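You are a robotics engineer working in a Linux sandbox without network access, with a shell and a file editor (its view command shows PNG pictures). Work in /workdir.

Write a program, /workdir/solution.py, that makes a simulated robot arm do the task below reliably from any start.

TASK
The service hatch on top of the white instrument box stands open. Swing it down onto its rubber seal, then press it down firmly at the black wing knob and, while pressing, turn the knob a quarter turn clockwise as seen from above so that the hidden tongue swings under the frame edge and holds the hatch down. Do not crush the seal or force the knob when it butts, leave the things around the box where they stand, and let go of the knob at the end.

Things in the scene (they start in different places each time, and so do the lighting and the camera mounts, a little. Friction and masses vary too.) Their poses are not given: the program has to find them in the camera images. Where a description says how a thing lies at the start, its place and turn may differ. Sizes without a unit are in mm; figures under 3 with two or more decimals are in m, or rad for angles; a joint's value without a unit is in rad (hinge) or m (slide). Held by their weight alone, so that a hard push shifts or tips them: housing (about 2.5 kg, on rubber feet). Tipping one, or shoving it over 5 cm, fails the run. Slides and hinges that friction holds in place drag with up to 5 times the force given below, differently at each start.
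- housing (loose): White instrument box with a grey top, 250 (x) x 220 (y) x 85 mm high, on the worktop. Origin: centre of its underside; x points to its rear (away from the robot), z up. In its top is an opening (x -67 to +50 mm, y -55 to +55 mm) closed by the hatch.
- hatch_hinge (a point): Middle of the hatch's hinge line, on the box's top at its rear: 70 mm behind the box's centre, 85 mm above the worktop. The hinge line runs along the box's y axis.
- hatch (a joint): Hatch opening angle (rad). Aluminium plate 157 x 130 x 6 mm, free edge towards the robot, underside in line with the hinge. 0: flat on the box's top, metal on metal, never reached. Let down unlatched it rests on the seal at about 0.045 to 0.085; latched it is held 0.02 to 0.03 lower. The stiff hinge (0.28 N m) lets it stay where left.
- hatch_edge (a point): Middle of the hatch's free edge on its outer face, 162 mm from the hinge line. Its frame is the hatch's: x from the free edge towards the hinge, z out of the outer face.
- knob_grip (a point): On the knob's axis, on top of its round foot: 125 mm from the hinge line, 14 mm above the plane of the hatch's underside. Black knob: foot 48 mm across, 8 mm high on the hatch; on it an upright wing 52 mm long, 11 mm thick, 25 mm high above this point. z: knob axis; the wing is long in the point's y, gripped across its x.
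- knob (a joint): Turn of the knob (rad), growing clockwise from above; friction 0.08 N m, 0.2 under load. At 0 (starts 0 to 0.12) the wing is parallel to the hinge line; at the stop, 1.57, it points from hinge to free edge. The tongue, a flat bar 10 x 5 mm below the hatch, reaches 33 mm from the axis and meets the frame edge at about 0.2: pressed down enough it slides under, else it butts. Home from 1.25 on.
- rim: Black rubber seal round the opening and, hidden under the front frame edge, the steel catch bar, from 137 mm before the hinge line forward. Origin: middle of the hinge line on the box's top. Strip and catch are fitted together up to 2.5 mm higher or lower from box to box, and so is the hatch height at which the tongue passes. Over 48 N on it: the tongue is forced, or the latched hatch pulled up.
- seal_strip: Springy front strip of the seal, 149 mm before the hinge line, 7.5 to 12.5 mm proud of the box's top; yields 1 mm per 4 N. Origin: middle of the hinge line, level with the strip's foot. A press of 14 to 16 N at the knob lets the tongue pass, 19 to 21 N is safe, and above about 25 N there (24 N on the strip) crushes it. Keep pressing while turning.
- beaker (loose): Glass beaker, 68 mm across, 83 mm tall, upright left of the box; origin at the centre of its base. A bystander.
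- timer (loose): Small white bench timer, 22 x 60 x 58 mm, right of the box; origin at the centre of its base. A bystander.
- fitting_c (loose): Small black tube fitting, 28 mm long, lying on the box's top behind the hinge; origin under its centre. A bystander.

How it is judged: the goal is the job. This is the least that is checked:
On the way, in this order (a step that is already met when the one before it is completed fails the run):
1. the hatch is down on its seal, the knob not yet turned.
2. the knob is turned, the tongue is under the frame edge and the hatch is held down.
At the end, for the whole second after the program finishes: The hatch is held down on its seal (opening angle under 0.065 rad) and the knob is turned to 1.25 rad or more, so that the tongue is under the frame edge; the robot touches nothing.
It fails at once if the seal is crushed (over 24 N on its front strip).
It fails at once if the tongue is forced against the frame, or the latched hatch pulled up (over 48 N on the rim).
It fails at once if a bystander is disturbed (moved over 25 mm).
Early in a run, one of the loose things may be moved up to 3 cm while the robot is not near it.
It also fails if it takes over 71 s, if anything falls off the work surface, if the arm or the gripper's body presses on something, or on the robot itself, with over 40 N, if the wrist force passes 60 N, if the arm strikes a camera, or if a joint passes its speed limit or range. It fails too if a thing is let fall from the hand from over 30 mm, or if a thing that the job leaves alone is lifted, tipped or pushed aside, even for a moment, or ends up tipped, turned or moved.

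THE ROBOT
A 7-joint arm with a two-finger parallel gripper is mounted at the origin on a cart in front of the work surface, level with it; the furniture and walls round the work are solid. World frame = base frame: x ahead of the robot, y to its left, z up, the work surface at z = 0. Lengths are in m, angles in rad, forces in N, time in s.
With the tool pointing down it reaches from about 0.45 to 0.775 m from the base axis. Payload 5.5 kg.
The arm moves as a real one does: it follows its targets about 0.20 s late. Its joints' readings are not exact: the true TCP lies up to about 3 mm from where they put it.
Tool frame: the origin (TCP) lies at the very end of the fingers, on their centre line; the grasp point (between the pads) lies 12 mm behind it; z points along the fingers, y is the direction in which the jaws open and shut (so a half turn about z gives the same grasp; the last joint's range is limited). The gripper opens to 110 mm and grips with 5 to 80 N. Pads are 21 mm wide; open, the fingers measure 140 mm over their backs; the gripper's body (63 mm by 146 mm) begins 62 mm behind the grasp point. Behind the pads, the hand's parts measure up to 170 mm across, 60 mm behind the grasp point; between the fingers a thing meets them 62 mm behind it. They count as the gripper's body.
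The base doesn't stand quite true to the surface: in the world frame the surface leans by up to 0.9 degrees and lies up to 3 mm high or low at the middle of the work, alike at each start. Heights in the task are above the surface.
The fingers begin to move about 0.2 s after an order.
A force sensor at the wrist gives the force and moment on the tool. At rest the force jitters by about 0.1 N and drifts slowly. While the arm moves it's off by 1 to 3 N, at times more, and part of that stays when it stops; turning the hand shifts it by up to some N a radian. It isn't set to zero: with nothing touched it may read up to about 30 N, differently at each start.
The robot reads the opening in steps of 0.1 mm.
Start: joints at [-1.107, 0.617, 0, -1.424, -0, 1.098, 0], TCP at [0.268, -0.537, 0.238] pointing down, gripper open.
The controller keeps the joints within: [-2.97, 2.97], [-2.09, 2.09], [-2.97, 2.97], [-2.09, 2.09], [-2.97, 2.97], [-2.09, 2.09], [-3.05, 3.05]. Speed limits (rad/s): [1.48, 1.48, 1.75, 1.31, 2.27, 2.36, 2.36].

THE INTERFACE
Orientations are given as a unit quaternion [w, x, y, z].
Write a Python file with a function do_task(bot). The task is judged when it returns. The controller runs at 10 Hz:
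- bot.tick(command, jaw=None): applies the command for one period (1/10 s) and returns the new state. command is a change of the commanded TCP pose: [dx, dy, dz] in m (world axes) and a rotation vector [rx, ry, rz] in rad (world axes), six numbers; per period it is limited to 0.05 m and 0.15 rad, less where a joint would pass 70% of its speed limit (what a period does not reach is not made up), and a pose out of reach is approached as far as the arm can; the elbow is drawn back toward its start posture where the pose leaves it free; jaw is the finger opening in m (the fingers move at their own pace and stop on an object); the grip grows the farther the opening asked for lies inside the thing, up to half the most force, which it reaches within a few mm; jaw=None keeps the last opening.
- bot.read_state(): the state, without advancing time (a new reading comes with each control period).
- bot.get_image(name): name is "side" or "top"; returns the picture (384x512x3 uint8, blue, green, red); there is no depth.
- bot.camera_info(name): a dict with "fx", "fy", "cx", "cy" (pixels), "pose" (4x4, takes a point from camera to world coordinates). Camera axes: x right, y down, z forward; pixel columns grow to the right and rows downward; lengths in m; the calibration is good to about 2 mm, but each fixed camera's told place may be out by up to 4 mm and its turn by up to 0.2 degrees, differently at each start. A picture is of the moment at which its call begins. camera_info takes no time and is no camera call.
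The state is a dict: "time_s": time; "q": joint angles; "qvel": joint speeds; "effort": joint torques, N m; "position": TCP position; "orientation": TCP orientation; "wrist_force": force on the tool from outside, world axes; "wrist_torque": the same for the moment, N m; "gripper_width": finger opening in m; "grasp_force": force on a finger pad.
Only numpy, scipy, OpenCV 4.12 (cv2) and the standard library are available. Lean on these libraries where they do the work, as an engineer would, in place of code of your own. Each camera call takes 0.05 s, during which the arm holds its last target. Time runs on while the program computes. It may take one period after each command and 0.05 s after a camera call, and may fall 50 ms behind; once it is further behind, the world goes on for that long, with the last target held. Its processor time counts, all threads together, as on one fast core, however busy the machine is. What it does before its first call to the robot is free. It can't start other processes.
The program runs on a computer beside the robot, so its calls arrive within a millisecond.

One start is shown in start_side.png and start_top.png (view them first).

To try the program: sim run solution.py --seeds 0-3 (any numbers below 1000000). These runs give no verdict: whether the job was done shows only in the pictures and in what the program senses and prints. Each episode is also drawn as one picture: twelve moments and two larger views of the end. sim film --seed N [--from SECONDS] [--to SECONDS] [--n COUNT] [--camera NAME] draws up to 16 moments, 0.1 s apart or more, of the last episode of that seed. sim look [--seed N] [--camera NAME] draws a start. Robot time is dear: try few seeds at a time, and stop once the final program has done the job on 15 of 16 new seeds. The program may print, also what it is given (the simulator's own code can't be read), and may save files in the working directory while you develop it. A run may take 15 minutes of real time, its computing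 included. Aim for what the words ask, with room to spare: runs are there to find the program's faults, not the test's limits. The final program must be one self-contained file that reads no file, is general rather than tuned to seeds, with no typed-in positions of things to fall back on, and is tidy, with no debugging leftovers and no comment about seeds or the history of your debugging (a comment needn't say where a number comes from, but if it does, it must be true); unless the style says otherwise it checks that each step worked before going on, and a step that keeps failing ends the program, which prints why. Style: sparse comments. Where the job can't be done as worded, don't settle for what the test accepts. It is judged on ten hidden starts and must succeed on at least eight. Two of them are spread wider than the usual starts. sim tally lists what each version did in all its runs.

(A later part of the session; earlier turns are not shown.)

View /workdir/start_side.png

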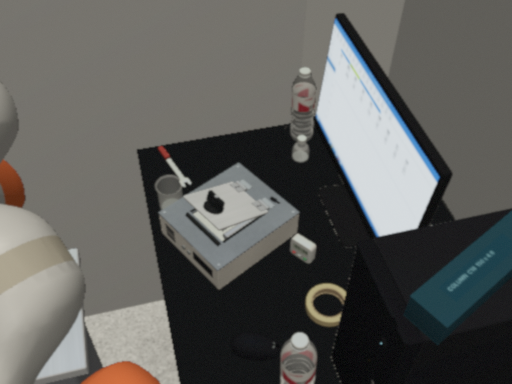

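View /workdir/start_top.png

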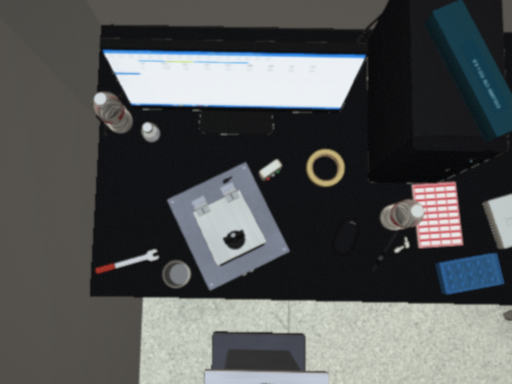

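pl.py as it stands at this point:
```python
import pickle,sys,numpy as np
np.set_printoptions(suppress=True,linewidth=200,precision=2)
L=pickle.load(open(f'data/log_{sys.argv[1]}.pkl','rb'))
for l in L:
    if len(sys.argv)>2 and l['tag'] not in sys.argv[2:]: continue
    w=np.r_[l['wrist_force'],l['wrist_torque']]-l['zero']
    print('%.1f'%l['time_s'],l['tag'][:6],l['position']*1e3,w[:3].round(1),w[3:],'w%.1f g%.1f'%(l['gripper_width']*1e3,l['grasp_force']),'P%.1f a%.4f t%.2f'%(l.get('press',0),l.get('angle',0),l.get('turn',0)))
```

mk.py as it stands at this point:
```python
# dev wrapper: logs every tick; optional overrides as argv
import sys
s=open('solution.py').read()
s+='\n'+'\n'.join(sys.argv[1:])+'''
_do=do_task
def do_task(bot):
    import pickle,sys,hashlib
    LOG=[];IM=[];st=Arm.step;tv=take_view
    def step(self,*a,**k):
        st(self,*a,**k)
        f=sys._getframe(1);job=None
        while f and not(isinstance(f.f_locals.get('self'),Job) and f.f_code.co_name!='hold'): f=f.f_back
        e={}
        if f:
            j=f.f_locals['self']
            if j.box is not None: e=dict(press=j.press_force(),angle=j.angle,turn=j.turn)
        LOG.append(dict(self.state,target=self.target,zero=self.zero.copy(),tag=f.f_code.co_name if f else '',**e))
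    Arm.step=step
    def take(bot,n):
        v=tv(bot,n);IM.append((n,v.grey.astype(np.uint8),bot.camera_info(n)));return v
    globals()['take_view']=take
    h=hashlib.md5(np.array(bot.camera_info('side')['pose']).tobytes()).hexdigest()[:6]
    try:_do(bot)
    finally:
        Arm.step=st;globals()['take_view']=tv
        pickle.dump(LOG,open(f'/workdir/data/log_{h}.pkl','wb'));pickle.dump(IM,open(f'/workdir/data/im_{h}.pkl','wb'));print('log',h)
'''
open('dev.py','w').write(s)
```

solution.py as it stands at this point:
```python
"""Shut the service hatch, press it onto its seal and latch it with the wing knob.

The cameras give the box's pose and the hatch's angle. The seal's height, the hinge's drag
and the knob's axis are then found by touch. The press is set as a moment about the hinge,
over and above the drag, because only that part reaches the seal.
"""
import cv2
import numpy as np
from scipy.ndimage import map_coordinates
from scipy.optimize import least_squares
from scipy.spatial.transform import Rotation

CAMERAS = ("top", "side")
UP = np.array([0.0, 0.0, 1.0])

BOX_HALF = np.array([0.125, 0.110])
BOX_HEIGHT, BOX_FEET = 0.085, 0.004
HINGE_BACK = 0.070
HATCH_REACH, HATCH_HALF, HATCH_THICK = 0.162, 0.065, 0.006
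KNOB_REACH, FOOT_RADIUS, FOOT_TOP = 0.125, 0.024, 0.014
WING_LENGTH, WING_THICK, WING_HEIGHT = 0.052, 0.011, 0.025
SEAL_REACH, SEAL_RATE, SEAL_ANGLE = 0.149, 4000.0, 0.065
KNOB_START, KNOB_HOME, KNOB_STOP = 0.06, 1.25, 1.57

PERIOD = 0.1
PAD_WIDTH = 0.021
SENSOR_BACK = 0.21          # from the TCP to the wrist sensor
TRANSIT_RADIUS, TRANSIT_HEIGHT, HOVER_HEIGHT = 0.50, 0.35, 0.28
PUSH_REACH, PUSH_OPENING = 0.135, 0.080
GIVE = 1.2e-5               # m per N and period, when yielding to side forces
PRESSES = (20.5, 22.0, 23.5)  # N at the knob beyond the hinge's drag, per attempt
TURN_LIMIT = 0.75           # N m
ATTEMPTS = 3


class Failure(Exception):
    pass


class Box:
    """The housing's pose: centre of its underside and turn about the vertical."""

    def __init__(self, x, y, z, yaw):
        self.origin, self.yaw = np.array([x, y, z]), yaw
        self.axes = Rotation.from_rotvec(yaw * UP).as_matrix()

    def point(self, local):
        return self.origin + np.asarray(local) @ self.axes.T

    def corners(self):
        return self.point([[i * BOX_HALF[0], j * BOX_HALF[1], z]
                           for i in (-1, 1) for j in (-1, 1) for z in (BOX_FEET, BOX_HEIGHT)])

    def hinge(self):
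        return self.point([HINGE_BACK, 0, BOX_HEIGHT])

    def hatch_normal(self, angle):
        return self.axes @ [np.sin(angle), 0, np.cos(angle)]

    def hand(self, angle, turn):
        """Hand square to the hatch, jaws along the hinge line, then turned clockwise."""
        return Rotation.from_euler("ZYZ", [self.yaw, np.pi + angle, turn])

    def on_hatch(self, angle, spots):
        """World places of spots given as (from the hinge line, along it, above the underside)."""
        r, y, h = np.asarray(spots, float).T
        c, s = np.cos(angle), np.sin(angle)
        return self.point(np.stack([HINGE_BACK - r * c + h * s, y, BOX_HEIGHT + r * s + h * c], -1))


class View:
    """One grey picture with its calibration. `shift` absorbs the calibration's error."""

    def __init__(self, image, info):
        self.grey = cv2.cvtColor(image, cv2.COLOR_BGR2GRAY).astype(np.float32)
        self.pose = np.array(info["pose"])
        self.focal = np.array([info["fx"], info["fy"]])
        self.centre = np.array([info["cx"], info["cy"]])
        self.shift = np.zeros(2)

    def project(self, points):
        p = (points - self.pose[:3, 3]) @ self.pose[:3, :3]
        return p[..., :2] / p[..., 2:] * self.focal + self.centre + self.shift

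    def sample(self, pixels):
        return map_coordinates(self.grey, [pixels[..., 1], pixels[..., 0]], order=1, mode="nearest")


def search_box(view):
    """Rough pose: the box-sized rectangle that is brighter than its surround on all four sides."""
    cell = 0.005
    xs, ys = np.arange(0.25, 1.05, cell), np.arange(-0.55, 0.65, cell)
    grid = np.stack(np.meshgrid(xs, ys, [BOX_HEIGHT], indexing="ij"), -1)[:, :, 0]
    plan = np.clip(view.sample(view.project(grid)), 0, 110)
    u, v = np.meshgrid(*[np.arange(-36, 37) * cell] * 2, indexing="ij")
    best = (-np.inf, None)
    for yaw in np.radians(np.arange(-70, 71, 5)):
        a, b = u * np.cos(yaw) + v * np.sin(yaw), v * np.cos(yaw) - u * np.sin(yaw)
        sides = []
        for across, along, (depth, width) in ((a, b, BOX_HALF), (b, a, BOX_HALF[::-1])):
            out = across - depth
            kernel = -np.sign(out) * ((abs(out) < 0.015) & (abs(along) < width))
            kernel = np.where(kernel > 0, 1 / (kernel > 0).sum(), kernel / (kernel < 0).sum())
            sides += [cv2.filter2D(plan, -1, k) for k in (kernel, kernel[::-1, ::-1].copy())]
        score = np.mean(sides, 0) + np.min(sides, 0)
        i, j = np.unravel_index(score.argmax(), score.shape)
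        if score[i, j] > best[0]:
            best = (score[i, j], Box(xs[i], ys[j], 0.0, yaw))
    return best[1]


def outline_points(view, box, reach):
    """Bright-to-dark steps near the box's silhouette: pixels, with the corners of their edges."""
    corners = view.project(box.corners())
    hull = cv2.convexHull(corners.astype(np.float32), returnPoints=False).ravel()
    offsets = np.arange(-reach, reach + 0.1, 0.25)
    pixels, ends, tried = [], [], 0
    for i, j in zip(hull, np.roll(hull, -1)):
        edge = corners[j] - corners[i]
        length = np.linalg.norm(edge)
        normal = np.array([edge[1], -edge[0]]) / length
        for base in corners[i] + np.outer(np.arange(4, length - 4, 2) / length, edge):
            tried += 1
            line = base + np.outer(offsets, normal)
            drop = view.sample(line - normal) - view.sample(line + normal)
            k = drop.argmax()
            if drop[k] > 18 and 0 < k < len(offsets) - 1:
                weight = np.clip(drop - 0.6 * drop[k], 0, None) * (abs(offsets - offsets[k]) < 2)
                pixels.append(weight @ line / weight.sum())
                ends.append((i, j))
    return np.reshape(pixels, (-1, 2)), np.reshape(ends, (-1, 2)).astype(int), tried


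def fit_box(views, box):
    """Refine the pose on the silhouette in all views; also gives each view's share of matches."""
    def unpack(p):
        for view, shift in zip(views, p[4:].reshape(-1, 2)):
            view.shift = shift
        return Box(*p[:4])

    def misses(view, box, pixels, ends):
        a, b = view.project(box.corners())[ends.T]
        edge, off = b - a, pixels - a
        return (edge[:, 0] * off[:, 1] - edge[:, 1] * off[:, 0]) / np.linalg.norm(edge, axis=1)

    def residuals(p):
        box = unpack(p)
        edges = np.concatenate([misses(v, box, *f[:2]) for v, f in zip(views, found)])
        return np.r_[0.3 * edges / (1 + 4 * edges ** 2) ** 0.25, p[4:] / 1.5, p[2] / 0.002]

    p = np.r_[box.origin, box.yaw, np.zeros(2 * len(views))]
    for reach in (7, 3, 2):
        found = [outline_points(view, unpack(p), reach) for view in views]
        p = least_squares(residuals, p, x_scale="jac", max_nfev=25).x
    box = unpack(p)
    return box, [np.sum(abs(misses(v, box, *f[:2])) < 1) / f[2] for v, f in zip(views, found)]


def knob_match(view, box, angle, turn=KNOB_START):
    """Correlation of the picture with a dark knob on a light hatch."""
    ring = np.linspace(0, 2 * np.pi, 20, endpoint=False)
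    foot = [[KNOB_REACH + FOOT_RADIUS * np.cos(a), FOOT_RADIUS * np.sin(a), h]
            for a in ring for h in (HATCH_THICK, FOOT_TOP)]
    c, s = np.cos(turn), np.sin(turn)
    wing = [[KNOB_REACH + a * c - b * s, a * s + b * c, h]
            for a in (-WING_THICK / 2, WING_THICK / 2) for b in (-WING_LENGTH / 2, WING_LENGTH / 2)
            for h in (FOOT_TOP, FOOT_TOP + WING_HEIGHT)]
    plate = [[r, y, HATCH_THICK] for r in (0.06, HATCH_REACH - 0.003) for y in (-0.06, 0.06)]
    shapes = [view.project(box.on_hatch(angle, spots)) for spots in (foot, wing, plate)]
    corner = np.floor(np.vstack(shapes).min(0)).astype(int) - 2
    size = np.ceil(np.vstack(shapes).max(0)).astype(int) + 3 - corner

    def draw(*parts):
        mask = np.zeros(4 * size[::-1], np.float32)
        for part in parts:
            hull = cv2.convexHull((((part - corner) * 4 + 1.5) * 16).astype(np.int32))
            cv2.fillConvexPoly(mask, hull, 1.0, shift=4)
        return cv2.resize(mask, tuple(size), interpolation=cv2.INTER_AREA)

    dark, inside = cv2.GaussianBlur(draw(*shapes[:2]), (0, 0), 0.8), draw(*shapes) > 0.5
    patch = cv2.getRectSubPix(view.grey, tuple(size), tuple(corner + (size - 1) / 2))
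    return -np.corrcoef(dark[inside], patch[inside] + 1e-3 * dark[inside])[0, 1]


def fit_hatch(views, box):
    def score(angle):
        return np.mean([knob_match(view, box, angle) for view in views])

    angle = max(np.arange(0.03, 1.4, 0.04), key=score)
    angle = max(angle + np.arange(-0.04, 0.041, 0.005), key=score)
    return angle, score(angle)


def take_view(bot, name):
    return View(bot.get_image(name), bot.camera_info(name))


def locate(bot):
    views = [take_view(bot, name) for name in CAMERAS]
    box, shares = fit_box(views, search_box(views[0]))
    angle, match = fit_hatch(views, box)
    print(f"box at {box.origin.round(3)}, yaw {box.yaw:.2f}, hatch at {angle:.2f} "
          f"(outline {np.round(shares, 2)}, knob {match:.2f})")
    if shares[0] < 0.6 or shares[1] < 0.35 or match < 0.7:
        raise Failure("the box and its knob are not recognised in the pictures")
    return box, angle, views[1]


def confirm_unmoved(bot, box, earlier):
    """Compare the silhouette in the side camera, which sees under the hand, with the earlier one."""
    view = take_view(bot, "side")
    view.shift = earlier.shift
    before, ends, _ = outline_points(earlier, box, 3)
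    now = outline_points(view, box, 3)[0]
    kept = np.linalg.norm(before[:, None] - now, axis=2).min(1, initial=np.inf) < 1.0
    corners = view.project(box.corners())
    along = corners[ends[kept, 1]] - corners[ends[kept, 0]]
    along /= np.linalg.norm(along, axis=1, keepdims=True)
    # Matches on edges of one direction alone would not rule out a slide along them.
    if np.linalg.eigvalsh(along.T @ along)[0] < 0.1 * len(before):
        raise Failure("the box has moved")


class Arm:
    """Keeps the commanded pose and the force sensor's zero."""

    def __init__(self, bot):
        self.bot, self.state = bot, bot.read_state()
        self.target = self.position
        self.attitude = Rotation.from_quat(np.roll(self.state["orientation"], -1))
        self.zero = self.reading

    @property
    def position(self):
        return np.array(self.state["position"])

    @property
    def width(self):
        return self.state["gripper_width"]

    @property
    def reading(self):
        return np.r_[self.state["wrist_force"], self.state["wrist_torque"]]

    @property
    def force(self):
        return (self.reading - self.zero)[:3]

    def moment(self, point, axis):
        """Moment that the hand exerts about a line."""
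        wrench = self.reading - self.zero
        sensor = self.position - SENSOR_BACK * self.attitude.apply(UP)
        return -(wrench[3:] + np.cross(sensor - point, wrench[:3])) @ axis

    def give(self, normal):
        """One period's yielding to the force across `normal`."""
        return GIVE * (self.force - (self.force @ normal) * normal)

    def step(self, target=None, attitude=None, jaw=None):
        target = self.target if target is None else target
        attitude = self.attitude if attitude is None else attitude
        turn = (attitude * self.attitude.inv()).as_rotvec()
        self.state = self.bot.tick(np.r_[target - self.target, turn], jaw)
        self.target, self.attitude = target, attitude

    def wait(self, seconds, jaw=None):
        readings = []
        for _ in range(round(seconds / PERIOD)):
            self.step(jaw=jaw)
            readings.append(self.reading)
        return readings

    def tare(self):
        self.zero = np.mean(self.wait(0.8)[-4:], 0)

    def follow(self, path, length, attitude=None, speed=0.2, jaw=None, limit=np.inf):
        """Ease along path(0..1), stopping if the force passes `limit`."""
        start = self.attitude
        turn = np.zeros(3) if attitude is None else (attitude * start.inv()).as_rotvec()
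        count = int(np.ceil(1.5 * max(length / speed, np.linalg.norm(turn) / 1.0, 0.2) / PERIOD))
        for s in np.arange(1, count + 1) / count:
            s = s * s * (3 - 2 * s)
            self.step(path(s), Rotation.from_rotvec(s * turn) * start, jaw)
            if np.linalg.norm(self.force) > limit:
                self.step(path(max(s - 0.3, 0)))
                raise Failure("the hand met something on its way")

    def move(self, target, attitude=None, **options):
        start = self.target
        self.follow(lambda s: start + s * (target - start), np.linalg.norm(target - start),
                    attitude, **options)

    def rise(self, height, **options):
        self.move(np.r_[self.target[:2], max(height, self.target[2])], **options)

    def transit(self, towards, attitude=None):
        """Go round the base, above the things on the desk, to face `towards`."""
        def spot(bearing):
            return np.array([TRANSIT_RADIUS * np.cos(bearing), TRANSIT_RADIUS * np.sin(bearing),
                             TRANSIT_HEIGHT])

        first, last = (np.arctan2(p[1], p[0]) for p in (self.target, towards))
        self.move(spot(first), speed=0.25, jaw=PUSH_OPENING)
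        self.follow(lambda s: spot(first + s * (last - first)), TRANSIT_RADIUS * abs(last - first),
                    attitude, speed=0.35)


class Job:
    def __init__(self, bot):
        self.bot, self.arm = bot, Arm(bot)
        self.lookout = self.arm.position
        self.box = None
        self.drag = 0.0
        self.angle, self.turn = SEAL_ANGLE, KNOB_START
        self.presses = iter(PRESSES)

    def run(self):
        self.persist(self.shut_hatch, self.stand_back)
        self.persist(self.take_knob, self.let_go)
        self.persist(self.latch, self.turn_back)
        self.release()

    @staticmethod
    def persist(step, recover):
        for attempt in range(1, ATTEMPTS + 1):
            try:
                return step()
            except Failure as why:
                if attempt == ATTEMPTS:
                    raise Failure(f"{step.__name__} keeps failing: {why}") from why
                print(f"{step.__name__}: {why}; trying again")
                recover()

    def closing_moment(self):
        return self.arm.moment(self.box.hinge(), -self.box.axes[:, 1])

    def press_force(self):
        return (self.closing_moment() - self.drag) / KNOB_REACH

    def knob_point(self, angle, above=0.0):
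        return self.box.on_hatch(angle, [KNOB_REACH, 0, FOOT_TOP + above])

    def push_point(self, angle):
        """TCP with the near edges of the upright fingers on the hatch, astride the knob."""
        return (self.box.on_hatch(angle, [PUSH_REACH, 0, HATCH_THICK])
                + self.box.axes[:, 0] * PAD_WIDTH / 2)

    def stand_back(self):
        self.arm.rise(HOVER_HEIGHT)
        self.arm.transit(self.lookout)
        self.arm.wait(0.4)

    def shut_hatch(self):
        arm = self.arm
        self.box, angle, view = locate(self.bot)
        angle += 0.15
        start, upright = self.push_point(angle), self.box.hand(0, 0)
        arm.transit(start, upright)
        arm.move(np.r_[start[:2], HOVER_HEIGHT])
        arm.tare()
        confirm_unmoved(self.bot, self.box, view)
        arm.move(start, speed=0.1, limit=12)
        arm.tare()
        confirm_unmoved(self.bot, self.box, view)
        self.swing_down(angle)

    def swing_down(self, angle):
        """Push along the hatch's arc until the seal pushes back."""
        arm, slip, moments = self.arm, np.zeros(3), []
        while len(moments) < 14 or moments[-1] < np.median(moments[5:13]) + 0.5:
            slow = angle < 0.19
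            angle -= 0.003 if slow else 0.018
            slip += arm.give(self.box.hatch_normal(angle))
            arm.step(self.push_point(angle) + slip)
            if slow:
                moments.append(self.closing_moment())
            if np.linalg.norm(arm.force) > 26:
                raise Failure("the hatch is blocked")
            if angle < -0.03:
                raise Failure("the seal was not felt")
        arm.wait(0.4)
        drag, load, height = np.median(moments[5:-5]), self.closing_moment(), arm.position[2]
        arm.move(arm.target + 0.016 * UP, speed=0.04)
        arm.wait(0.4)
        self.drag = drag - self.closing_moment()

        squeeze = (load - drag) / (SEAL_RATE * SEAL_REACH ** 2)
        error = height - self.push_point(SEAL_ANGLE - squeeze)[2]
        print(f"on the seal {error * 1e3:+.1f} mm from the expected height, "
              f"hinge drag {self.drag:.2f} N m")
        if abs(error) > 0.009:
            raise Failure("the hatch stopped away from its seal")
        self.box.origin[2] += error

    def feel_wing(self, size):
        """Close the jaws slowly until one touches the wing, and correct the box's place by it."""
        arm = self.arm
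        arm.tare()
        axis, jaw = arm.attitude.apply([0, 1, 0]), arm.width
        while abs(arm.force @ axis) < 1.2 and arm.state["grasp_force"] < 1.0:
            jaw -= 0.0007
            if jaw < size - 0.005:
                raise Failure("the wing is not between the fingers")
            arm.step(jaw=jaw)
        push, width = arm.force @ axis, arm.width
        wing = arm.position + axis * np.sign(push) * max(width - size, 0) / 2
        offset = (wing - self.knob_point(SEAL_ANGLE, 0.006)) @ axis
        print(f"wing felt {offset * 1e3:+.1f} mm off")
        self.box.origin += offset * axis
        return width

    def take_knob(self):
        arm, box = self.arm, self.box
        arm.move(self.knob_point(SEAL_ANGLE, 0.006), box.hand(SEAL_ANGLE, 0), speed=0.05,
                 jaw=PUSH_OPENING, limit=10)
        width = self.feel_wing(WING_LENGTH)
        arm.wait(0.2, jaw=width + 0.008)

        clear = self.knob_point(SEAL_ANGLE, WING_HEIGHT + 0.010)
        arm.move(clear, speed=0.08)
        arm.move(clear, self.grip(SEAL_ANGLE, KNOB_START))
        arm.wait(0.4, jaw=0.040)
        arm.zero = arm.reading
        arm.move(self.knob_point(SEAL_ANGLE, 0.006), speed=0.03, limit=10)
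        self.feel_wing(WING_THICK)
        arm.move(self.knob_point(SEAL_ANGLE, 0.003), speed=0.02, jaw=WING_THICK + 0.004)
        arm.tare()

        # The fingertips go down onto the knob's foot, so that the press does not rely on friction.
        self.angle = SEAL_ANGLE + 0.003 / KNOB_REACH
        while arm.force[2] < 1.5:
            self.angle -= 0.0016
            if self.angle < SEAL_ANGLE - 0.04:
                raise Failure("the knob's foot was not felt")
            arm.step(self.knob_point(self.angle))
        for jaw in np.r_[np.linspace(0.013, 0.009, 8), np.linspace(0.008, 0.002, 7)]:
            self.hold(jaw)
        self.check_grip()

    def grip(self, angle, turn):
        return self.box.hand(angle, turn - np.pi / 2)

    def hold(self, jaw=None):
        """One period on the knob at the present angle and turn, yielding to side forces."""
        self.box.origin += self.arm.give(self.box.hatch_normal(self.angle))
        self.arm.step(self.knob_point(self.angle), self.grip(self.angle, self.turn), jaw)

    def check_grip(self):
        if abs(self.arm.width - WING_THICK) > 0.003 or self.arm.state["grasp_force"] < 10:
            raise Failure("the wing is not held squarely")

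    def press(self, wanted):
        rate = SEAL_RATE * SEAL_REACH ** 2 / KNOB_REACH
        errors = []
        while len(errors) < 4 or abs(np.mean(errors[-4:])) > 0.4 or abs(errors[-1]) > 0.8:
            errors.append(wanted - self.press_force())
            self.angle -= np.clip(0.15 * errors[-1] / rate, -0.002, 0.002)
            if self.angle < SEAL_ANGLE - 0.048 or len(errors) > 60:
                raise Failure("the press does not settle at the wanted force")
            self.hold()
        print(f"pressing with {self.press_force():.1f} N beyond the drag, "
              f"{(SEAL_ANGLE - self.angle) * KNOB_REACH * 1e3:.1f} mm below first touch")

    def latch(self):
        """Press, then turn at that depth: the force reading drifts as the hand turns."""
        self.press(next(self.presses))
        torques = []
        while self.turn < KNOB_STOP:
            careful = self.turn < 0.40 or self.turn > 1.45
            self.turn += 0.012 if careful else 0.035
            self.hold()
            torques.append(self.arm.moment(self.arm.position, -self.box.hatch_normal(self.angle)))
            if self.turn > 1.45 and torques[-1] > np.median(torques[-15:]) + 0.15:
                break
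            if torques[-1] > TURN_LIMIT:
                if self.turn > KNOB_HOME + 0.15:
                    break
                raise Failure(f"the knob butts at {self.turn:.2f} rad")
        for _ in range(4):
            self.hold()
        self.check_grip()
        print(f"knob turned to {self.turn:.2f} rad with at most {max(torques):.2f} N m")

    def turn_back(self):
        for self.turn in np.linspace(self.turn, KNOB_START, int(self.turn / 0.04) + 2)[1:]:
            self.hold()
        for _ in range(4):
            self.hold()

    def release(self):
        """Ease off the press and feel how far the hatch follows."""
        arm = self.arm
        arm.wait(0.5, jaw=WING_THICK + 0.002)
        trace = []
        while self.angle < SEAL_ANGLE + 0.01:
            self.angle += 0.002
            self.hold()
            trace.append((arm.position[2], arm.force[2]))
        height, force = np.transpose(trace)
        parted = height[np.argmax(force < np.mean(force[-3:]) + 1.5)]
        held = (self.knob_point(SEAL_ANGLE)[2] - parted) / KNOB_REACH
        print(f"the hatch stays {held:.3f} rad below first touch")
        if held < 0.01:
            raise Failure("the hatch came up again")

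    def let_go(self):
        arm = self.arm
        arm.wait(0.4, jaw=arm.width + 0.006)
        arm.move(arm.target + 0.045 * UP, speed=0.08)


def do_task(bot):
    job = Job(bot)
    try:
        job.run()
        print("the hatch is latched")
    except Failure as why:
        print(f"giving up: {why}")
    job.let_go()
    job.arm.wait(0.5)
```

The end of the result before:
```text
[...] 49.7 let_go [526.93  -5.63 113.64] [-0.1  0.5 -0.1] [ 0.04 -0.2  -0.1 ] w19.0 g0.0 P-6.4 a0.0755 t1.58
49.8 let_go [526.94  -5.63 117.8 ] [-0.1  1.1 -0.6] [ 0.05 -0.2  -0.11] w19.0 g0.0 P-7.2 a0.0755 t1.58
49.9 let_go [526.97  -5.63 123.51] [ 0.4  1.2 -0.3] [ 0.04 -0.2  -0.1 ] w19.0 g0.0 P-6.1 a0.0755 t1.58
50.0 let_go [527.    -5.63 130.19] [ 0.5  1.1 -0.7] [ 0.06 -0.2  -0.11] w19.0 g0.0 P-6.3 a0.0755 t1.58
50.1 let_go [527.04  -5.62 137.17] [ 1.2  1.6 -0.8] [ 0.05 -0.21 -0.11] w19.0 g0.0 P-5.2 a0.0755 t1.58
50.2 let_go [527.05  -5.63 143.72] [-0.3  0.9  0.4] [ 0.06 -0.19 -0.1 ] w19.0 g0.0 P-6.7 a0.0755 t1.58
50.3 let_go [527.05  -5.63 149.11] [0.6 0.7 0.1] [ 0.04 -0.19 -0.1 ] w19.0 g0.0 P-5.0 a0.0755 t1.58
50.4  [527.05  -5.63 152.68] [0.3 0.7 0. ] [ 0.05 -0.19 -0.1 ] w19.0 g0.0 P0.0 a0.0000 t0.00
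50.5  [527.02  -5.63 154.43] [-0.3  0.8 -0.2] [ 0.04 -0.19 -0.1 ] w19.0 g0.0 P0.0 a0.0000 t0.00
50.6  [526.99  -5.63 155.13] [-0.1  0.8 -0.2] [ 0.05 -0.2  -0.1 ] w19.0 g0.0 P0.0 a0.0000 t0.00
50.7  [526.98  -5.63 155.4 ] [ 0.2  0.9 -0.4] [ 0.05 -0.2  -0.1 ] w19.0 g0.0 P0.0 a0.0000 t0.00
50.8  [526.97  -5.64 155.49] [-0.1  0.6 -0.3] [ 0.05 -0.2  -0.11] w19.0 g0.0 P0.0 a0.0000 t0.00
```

```bash
cd /workdir; python3 - <<'E'
s=open('solution.py').read()
a=s.index("        torques = []\n"); b=s.index("    def turn_back")
s=s[:a]+'''        peak = 0.0
        while self.turn < KNOB_END:
            self.turn = min(self.turn + (0.012 if self.turn < 0.36 else 0.04), KNOB_END)
            self.hold()
            peak = max(peak, self.arm.moment(self.arm.position, -self.box.hatch_normal(self.angle)))
            if peak > TURN_LIMIT:
                raise Failure(f"the knob butts at {self.turn:.2f} rad")
        for _ in range(4):
            self.hold()
        self.check_grip()
        print(f"knob turned to {self.turn:.2f} rad with at most {peak:.2f} N m")

'''+s[b:]
s=s.replace("KNOB_START, KNOB_HOME, KNOB_STOP = 0.06, 1.25, 1.57","KNOB_START, KNOB_END = 0.06, 1.55")
a=s.index("        arm = self.arm\n        arm.wait(0.5, jaw=WING_THICK + 0.002)"); b=s.index("        height, force = np.transpose")
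s=s[:a]+'''        arm, trace = self.arm, []
        while self.angle < SEAL_ANGLE + 0.004:
            self.angle += 0.0016
            self.hold(WING_THICK + 0.003 if arm.force[2] < 12 else None)
            trace.append((arm.position[2], arm.force[2]))
'''+s[b:]
s=s.replace("SEAL_ANGLE - 0.048","SEAL_ANGLE - 0.052")
open('solution.py','w').write(s)
E
python3 pl.py e63e80 | awk '{if($2!=p)print $1,$2;p=$2}'; python3 pl.py e63e80 swing_down feel_wing| awk 'NR%3==0'
python3 mk.py "PRESSES=(14,17,20.5)"; sim run dev.py --seeds 1-2
```

```text
0.6 shut_h
8.0 swing_
17.0 take_k
17.4 feel_w
21.9 take_k
26.9 feel_w
31.1 take_k
36.1 press
38.8 latch
46.1 releas
49.1 let_go
50.4 [527.05
50.5 [527.02
50.6 [526.99
50.7 [526.98
50.8 [526.97
8.2 swing_ [568.79 -17.31 183.03] [-0.3  0.2  0.5] [-0.01  0.    0.01] w80.0 g0.0 P-0.5 a0.0650 t0.06
8.5 swing_ [564.15 -15.84 178.07] [-0.2 -0.   0.3] [0.   0.01 0.  ] w80.0 g0.0 P-0.2 a0.0650 t0.06
8.8 swing_ [559.54 -14.39 172.63] [ 0.3 -0.2  0.8] [-0.08 -0.07  0.04] w80.0 g0.7 P0.5 a0.0650 t0.06
9.1 swing_ [555.44 -13.12 167.11] [ 0.7 -1.7  4.6] [-0.42 -0.21  0.09] w80.0 g2.3 P3.6 a0.0650 t0.06
9.4 swing_ [551.4  -11.9  161.17] [ 1.2 -1.5  3.9] [-0.44 -0.31  0.12] w80.0 g2.2 P3.4 a0.0650 t0.06
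9.7 swing_ [547.69 -10.78 155.01] [ 2.3 -2.1  3.6] [-0.52 -0.38  0.14] w80.0 g2.2 P5.2 a0.0650 t0.06
10.0 swing_ [544.33  -9.77 148.63] [ 1.6 -1.7  3.2] [-0.56 -0.4   0.15] w80.0 g2.1 P2.8 a0.0650 t0.06
10.3 swing_ [541.32  -8.88 142.07] [ 2.6 -2.9  3.4] [-0.6  -0.5   0.18] w80.0 g2.1 P5.0 a0.0650 t0.06
10.6 swing_ [538.66  -8.1  135.33] [ 2.8 -2.5  3.8] [-0.65 -0.52  0.19] w80.0 g2.1 P5.1 a0.0650 t0.06
10.9 swing_ [536.37  -7.44 128.45] [ 2.9 -3.   3.7] [-0.68 -0.53  0.19] w80.0 g2.1 P5.3 a0.0650 t0.06
11.2 swing_ [534.44  -6.91 121.45] [ 2.3 -2.5  3.2] [-0.69 -0.54  0.21] w80.0 g2.1 P3.0 a0.0650 t0.06
11.5 swing_ [533.36  -6.63 116.74] [ 2.8 -2.5  3. ] [-0.66 -0.57  0.21] w80.0 g2.0 P3.5 a0.0650 t0.06
11.8 swing_ [533.08  -6.59 115.25] [ 2.8 -2.2  3.4] [-0.57 -0.5   0.17] w80.0 g2.0 P4.5 a0.0650 t0.06
12.1 swing_ [532.87  -6.56 114.02] [ 2.7 -1.6  3.8] [-0.49 -0.41  0.15] w80.0 g2.0 P5.1 a0.0650 t0.06
12.4 swing_ [532.68  -6.52 112.81] [ 1.6 -1.2  3.9] [-0.43 -0.32  0.12] w80.0 g2.0 P3.9 a0.0650 t0.06
12.7 swing_ [532.47  -6.48 111.6 ] [ 1.5 -1.2  3.9] [-0.39 -0.28  0.11] w80.0 g2.0 P4.1 a0.0650 t0.06
13.0 swing_ [532.28  -6.44 110.39] [ 1.6 -1.5  4.3] [-0.38 -0.26  0.1 ] w80.0 g2.0 P5.1 a0.0650 t0.06
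13.3 swing_ [532.11  -6.4  109.19] [ 1.2 -1.2  3.9] [-0.37 -0.22  0.1 ] w80.0 g2.1 P4.2 a0.0650 t0.06
13.6 swing_ [531.94  -6.36 107.98] [ 1.  -0.9  4. ] [-0.34 -0.2   0.08] w80.0 g2.1 P3.9 a0.0650 t0.06
13.9 swing_ [531.77  -6.33 106.78] [ 1.2 -0.6  4. ] [-0.32 -0.19  0.08] w80.0 g2.1 P4.1 a0.0650 t0.06
14.2 swing_ [531.61  -6.3  105.57] [ 1.  -0.8  4.2] [-0.31 -0.19  0.08] w80.0 g2.1 P4.2 a0.0650 t0.06
14.5 swing_ [531.47  -6.27 104.37] [ 1.2 -0.7  4.2] [-0.31 -0.19  0.08] w80.0 g2.1 P4.4 a0.0650 t0.06
14.8 swing_ [531.34  -6.23 103.16] [ 1.1 -0.9  4.1] [-0.3  -0.2   0.08] w80.0 g2.1 P4.1 a0.0650 t0.06
15.1 swing_ [531.22  -6.21 101.95] [ 0.8 -0.6  4.4] [-0.29 -0.17  0.06] w80.0 g2.1 P3.9 a0.0650 t0.06
15.4 swing_ [531.15  -6.2  100.83] [ 0.2 -1.   9.1] [-0.49  0.09  0.04] w80.0 g4.4 P9.4 a0.0650 t0.06
15.7 swing_ [531.11  -6.2  100.18] [-0.2 -0.8 11.6] [-0.61  0.23  0.02] w80.0 g5.8 P11.8 a0.0650 t0.06
16.0 swing_ [531.04  -6.19 100.45] [ 0.9 -0.6  1.2] [-0.13 -0.19  0.06] w80.0 g0.6 P1.3 a0.0650 t0.06
16.3 swing_ [530.8   -6.12 106.6 ] [-0.2 -0.6  0.1] [0.   0.01 0.  ] w80.0 g0.0 P0.1 a0.0650 t0.06
16.6 swing_ [530.83  -6.13 114.25] [-0.6 -0.2 -0. ] [ 0.01  0.01 -0.  ] w80.0 g0.0 P-0.8 a0.0650 t0.06
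16.9 swing_ [530.81  -6.12 115.71] [-0.2 -0.2 -0.2] [-0.    0.01  0.  ] w80.0 g0.0 P-0.3 a0.0650 t0.06
17.6 feel_w [530.61  -5.27 115.03] [-0.5 -0.2 -0.4] [-0.05 -0.1  -0.01] w80.0 g0.0 P-6.5 a0.0650 t0.06
17.9 feel_w [530.59  -5.23 115.03] [-0.7  0.  -0.3] [-0.04 -0.1  -0.02] w80.0 g0.0 P-7.0 a0.0650 t0.06
18.2 feel_w [530.58  -5.22 115.03] [ 0.1 -0.1  0.2] [ 0.    0.   -0.01] w80.0 g0.0 P-4.2 a0.0650 t0.06
18.5 feel_w [530.58  -5.22 115.03] [ 0.2 -0.   0. ] [ 0.   -0.    0.01] w78.7 g0.0 P-4.2 a0.0650 t0.06
18.8 feel_w [530.58  -5.22 115.03] [ 0.2 -0.2 -0. ] [0.   0.   0.01] w76.6 g0.0 P-4.0 a0.0650 t0.06
19.1 feel_w [530.58  -5.22 115.03] [ 0.1 -0.2 -0.1] [ 0. -0.  0.] w74.5 g0.0 P-4.3 a0.0650 t0.06
19.4 feel_w [530.59  -5.23 115.03] [0.2 0.1 0.1] [0. 0. 0.] w72.4 g0.0 P-4.1 a0.0650 t0.06
19.7 feel_w [530.58  -5.23 115.03] [ 0.3 -0.1  0. ] [0.01 0.   0.  ] w70.3 g0.0 P-3.8 a0.0650 t0.06
20.0 feel_w [530.58  -5.22 115.03] [0.4 0.  0. ] [0.   0.   0.01] w68.3 g0.0 P-3.8 a0.0650 t0.06
20.3 feel_w [530.58  -5.23 115.03] [ 0.2 -0.1  0. ] [0.01 0.   0.  ] w66.2 g0.0 P-3.9 a0.0650 t0.06
20.6 feel_w [530.58  -5.23 115.03] [ 0.5 -0.1  0.1] [ 0.   -0.01 -0.  ] w64.1 g0.0 P-3.4 a0.0650 t0.06
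20.9 feel_w [530.58  -5.22 115.03] [ 0.2 -0.2 -0. ] [ 0.01 -0.   -0.01] w62.0 g0.0 P-4.0 a0.0650 t0.06
21.2 feel_w [530.58  -5.22 115.03] [ 0.4 -0.1  0.1] [0. 0. 0.] w59.9 g0.0 P-3.6 a0.0650 t0.06
21.5 feel_w [530.58  -5.22 115.03] [0.2 0.1 0.1] [0.01 0.   0.  ] w57.8 g0.0 P-4.2 a0.0650 t0.06
21.8 feel_w [530.54  -5.37 115.03] [-0.3 -1.9  0.6] [-0.46  0.15  0.03] w55.7 g1.2 P-3.4 a0.0650 t0.06
27.1 feel_w [529.98  -7.12 115.13] [ 0.  -0.1 -0. ] [ 0.01 -0.01  0.  ] w40.0 g0.0 P-4.5 a0.0650 t0.06
27.4 feel_w [529.98  -7.12 115.03] [-0.1  0.2 -0.2] [-0.   -0.01  0.  ] w40.0 g0.0 P-5.0 a0.0650 t0.06
27.7 feel_w [529.98  -7.12 115.03] [ 0.1 -0.1 -0.1] [-0.    0.01  0.  ] w40.0 g0.0 P-4.3 a0.0650 t0.06
28.0 feel_w [529.98  -7.12 115.02] [-0.1 -0.1 -0. ] [ 0.01 -0.    0.  ] w38.6 g0.0 P-4.6 a0.0650 t0.06
28.3 feel_w [529.98  -7.12 115.03] [-0.   0.1  0.2] [-0.01  0.    0.01] w36.5 g0.0 P-4.5 a0.0650 t0.06
28.6 feel_w [529.98  -7.12 115.03] [-0.1 -0.1  0. ] [-0.    0.01  0.  ] w34.5 g0.0 P-4.6 a0.0650 t0.06
28.9 feel_w [529.98  -7.12 115.03] [ 0.1 -0.1  0.1] [-0.01  0.01 -0.  ] w32.4 g0.0 P-4.0 a0.0650 t0.06
29.2 feel_w [529.98  -7.12 115.03] [-0.2 -0.2  0.1] [-0.  0. -0.] w30.3 g0.0 P-4.7 a0.0650 t0.06
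29.5 feel_w [529.98  -7.12 115.03] [-0.1  0.1  0.1] [-0.  0. -0.] w28.2 g0.0 P-4.6 a0.0650 t0.06
29.8 feel_w [529.98  -7.12 115.03] [-0.2 -0.  -0.2] [-0.01 -0.   -0.01] w26.1 g0.0 P-5.1 a0.0650 t0.06
30.1 feel_w [529.98  -7.12 115.03] [ 0.  -0.1 -0.1] [-0.  0.  0.] w24.0 g0.0 P-4.4 a0.0650 t0.06
30.4 feel_w [529.98  -7.12 115.03] [-0.1 -0.2 -0.1] [-0.  0. -0.] w21.9 g0.0 P-4.6 a0.0650 t0.06
30.7 feel_w [529.98  -7.12 115.03] [-0.  -0.3  0. ] [-0.01  0.01  0.  ] w19.8 g0.0 P-4.3 a0.0650 t0.06
31.0 feel_w [529.89  -7.08 115.02] [-1.5  0.5  1. ] [0.12 0.29 0.01] w17.7 g0.8 P-4.1 a0.0650 t0.06
seed 1: ran (49.58 s, 0.28 s of it while the program computed)
  peaks (forces smoothed over 0.04 s; joint_speed as a share of its limit): {'wrist_N': 18.45, 'joint_speed': 0.37}
  printed:
    box at [ 0.596  0.176 -0.   ], yaw 0.32, hatch at 0.38 (outline [0.98 0.9 ], knob 0.96)
    on the seal -0.3 mm from the expected height, hinge drag 0.65 N m
    wing felt -0.7 mm off
    wing felt +4.2 mm off
    pressing with 13.7 N beyond the drag, 3.6 mm below first touch
    knob turned to 1.55 rad with at most 0.50 N m
    the hatch stays 0.027 rad below first touch
    the hatch is latched
    log 922055
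seed 2: ran (49.23 s, 0.33 s of it while the program computed)
  peaks (forces smoothed over 0.04 s; joint_speed as a share of its limit): {'wrist_N': 25.23, 'joint_speed': 0.37}
  printed:
    box at [0.6   0.16  0.001], yaw -0.20, hatch at 0.66 (outline [0.98 0.81], knob 0.96)
    on the seal -0.6 mm from the expected height, hinge drag 0.56 N m
    wing felt -4.4 mm off
    wing felt +5.8 mm off
    pressing with 13.7 N beyond the drag, 3.7 mm below first touch
    knob turned to 1.55 rad with at most 0.41 N m
    the hatch stays 0.029 rad below first touch
    the hatch is latched
    log c7b6c8
seed 1 drawn, picture: /workdir/pics/film_16_1.png
seed 2 drawn, picture: /workdir/pics/film_16_2.png
2 run
```

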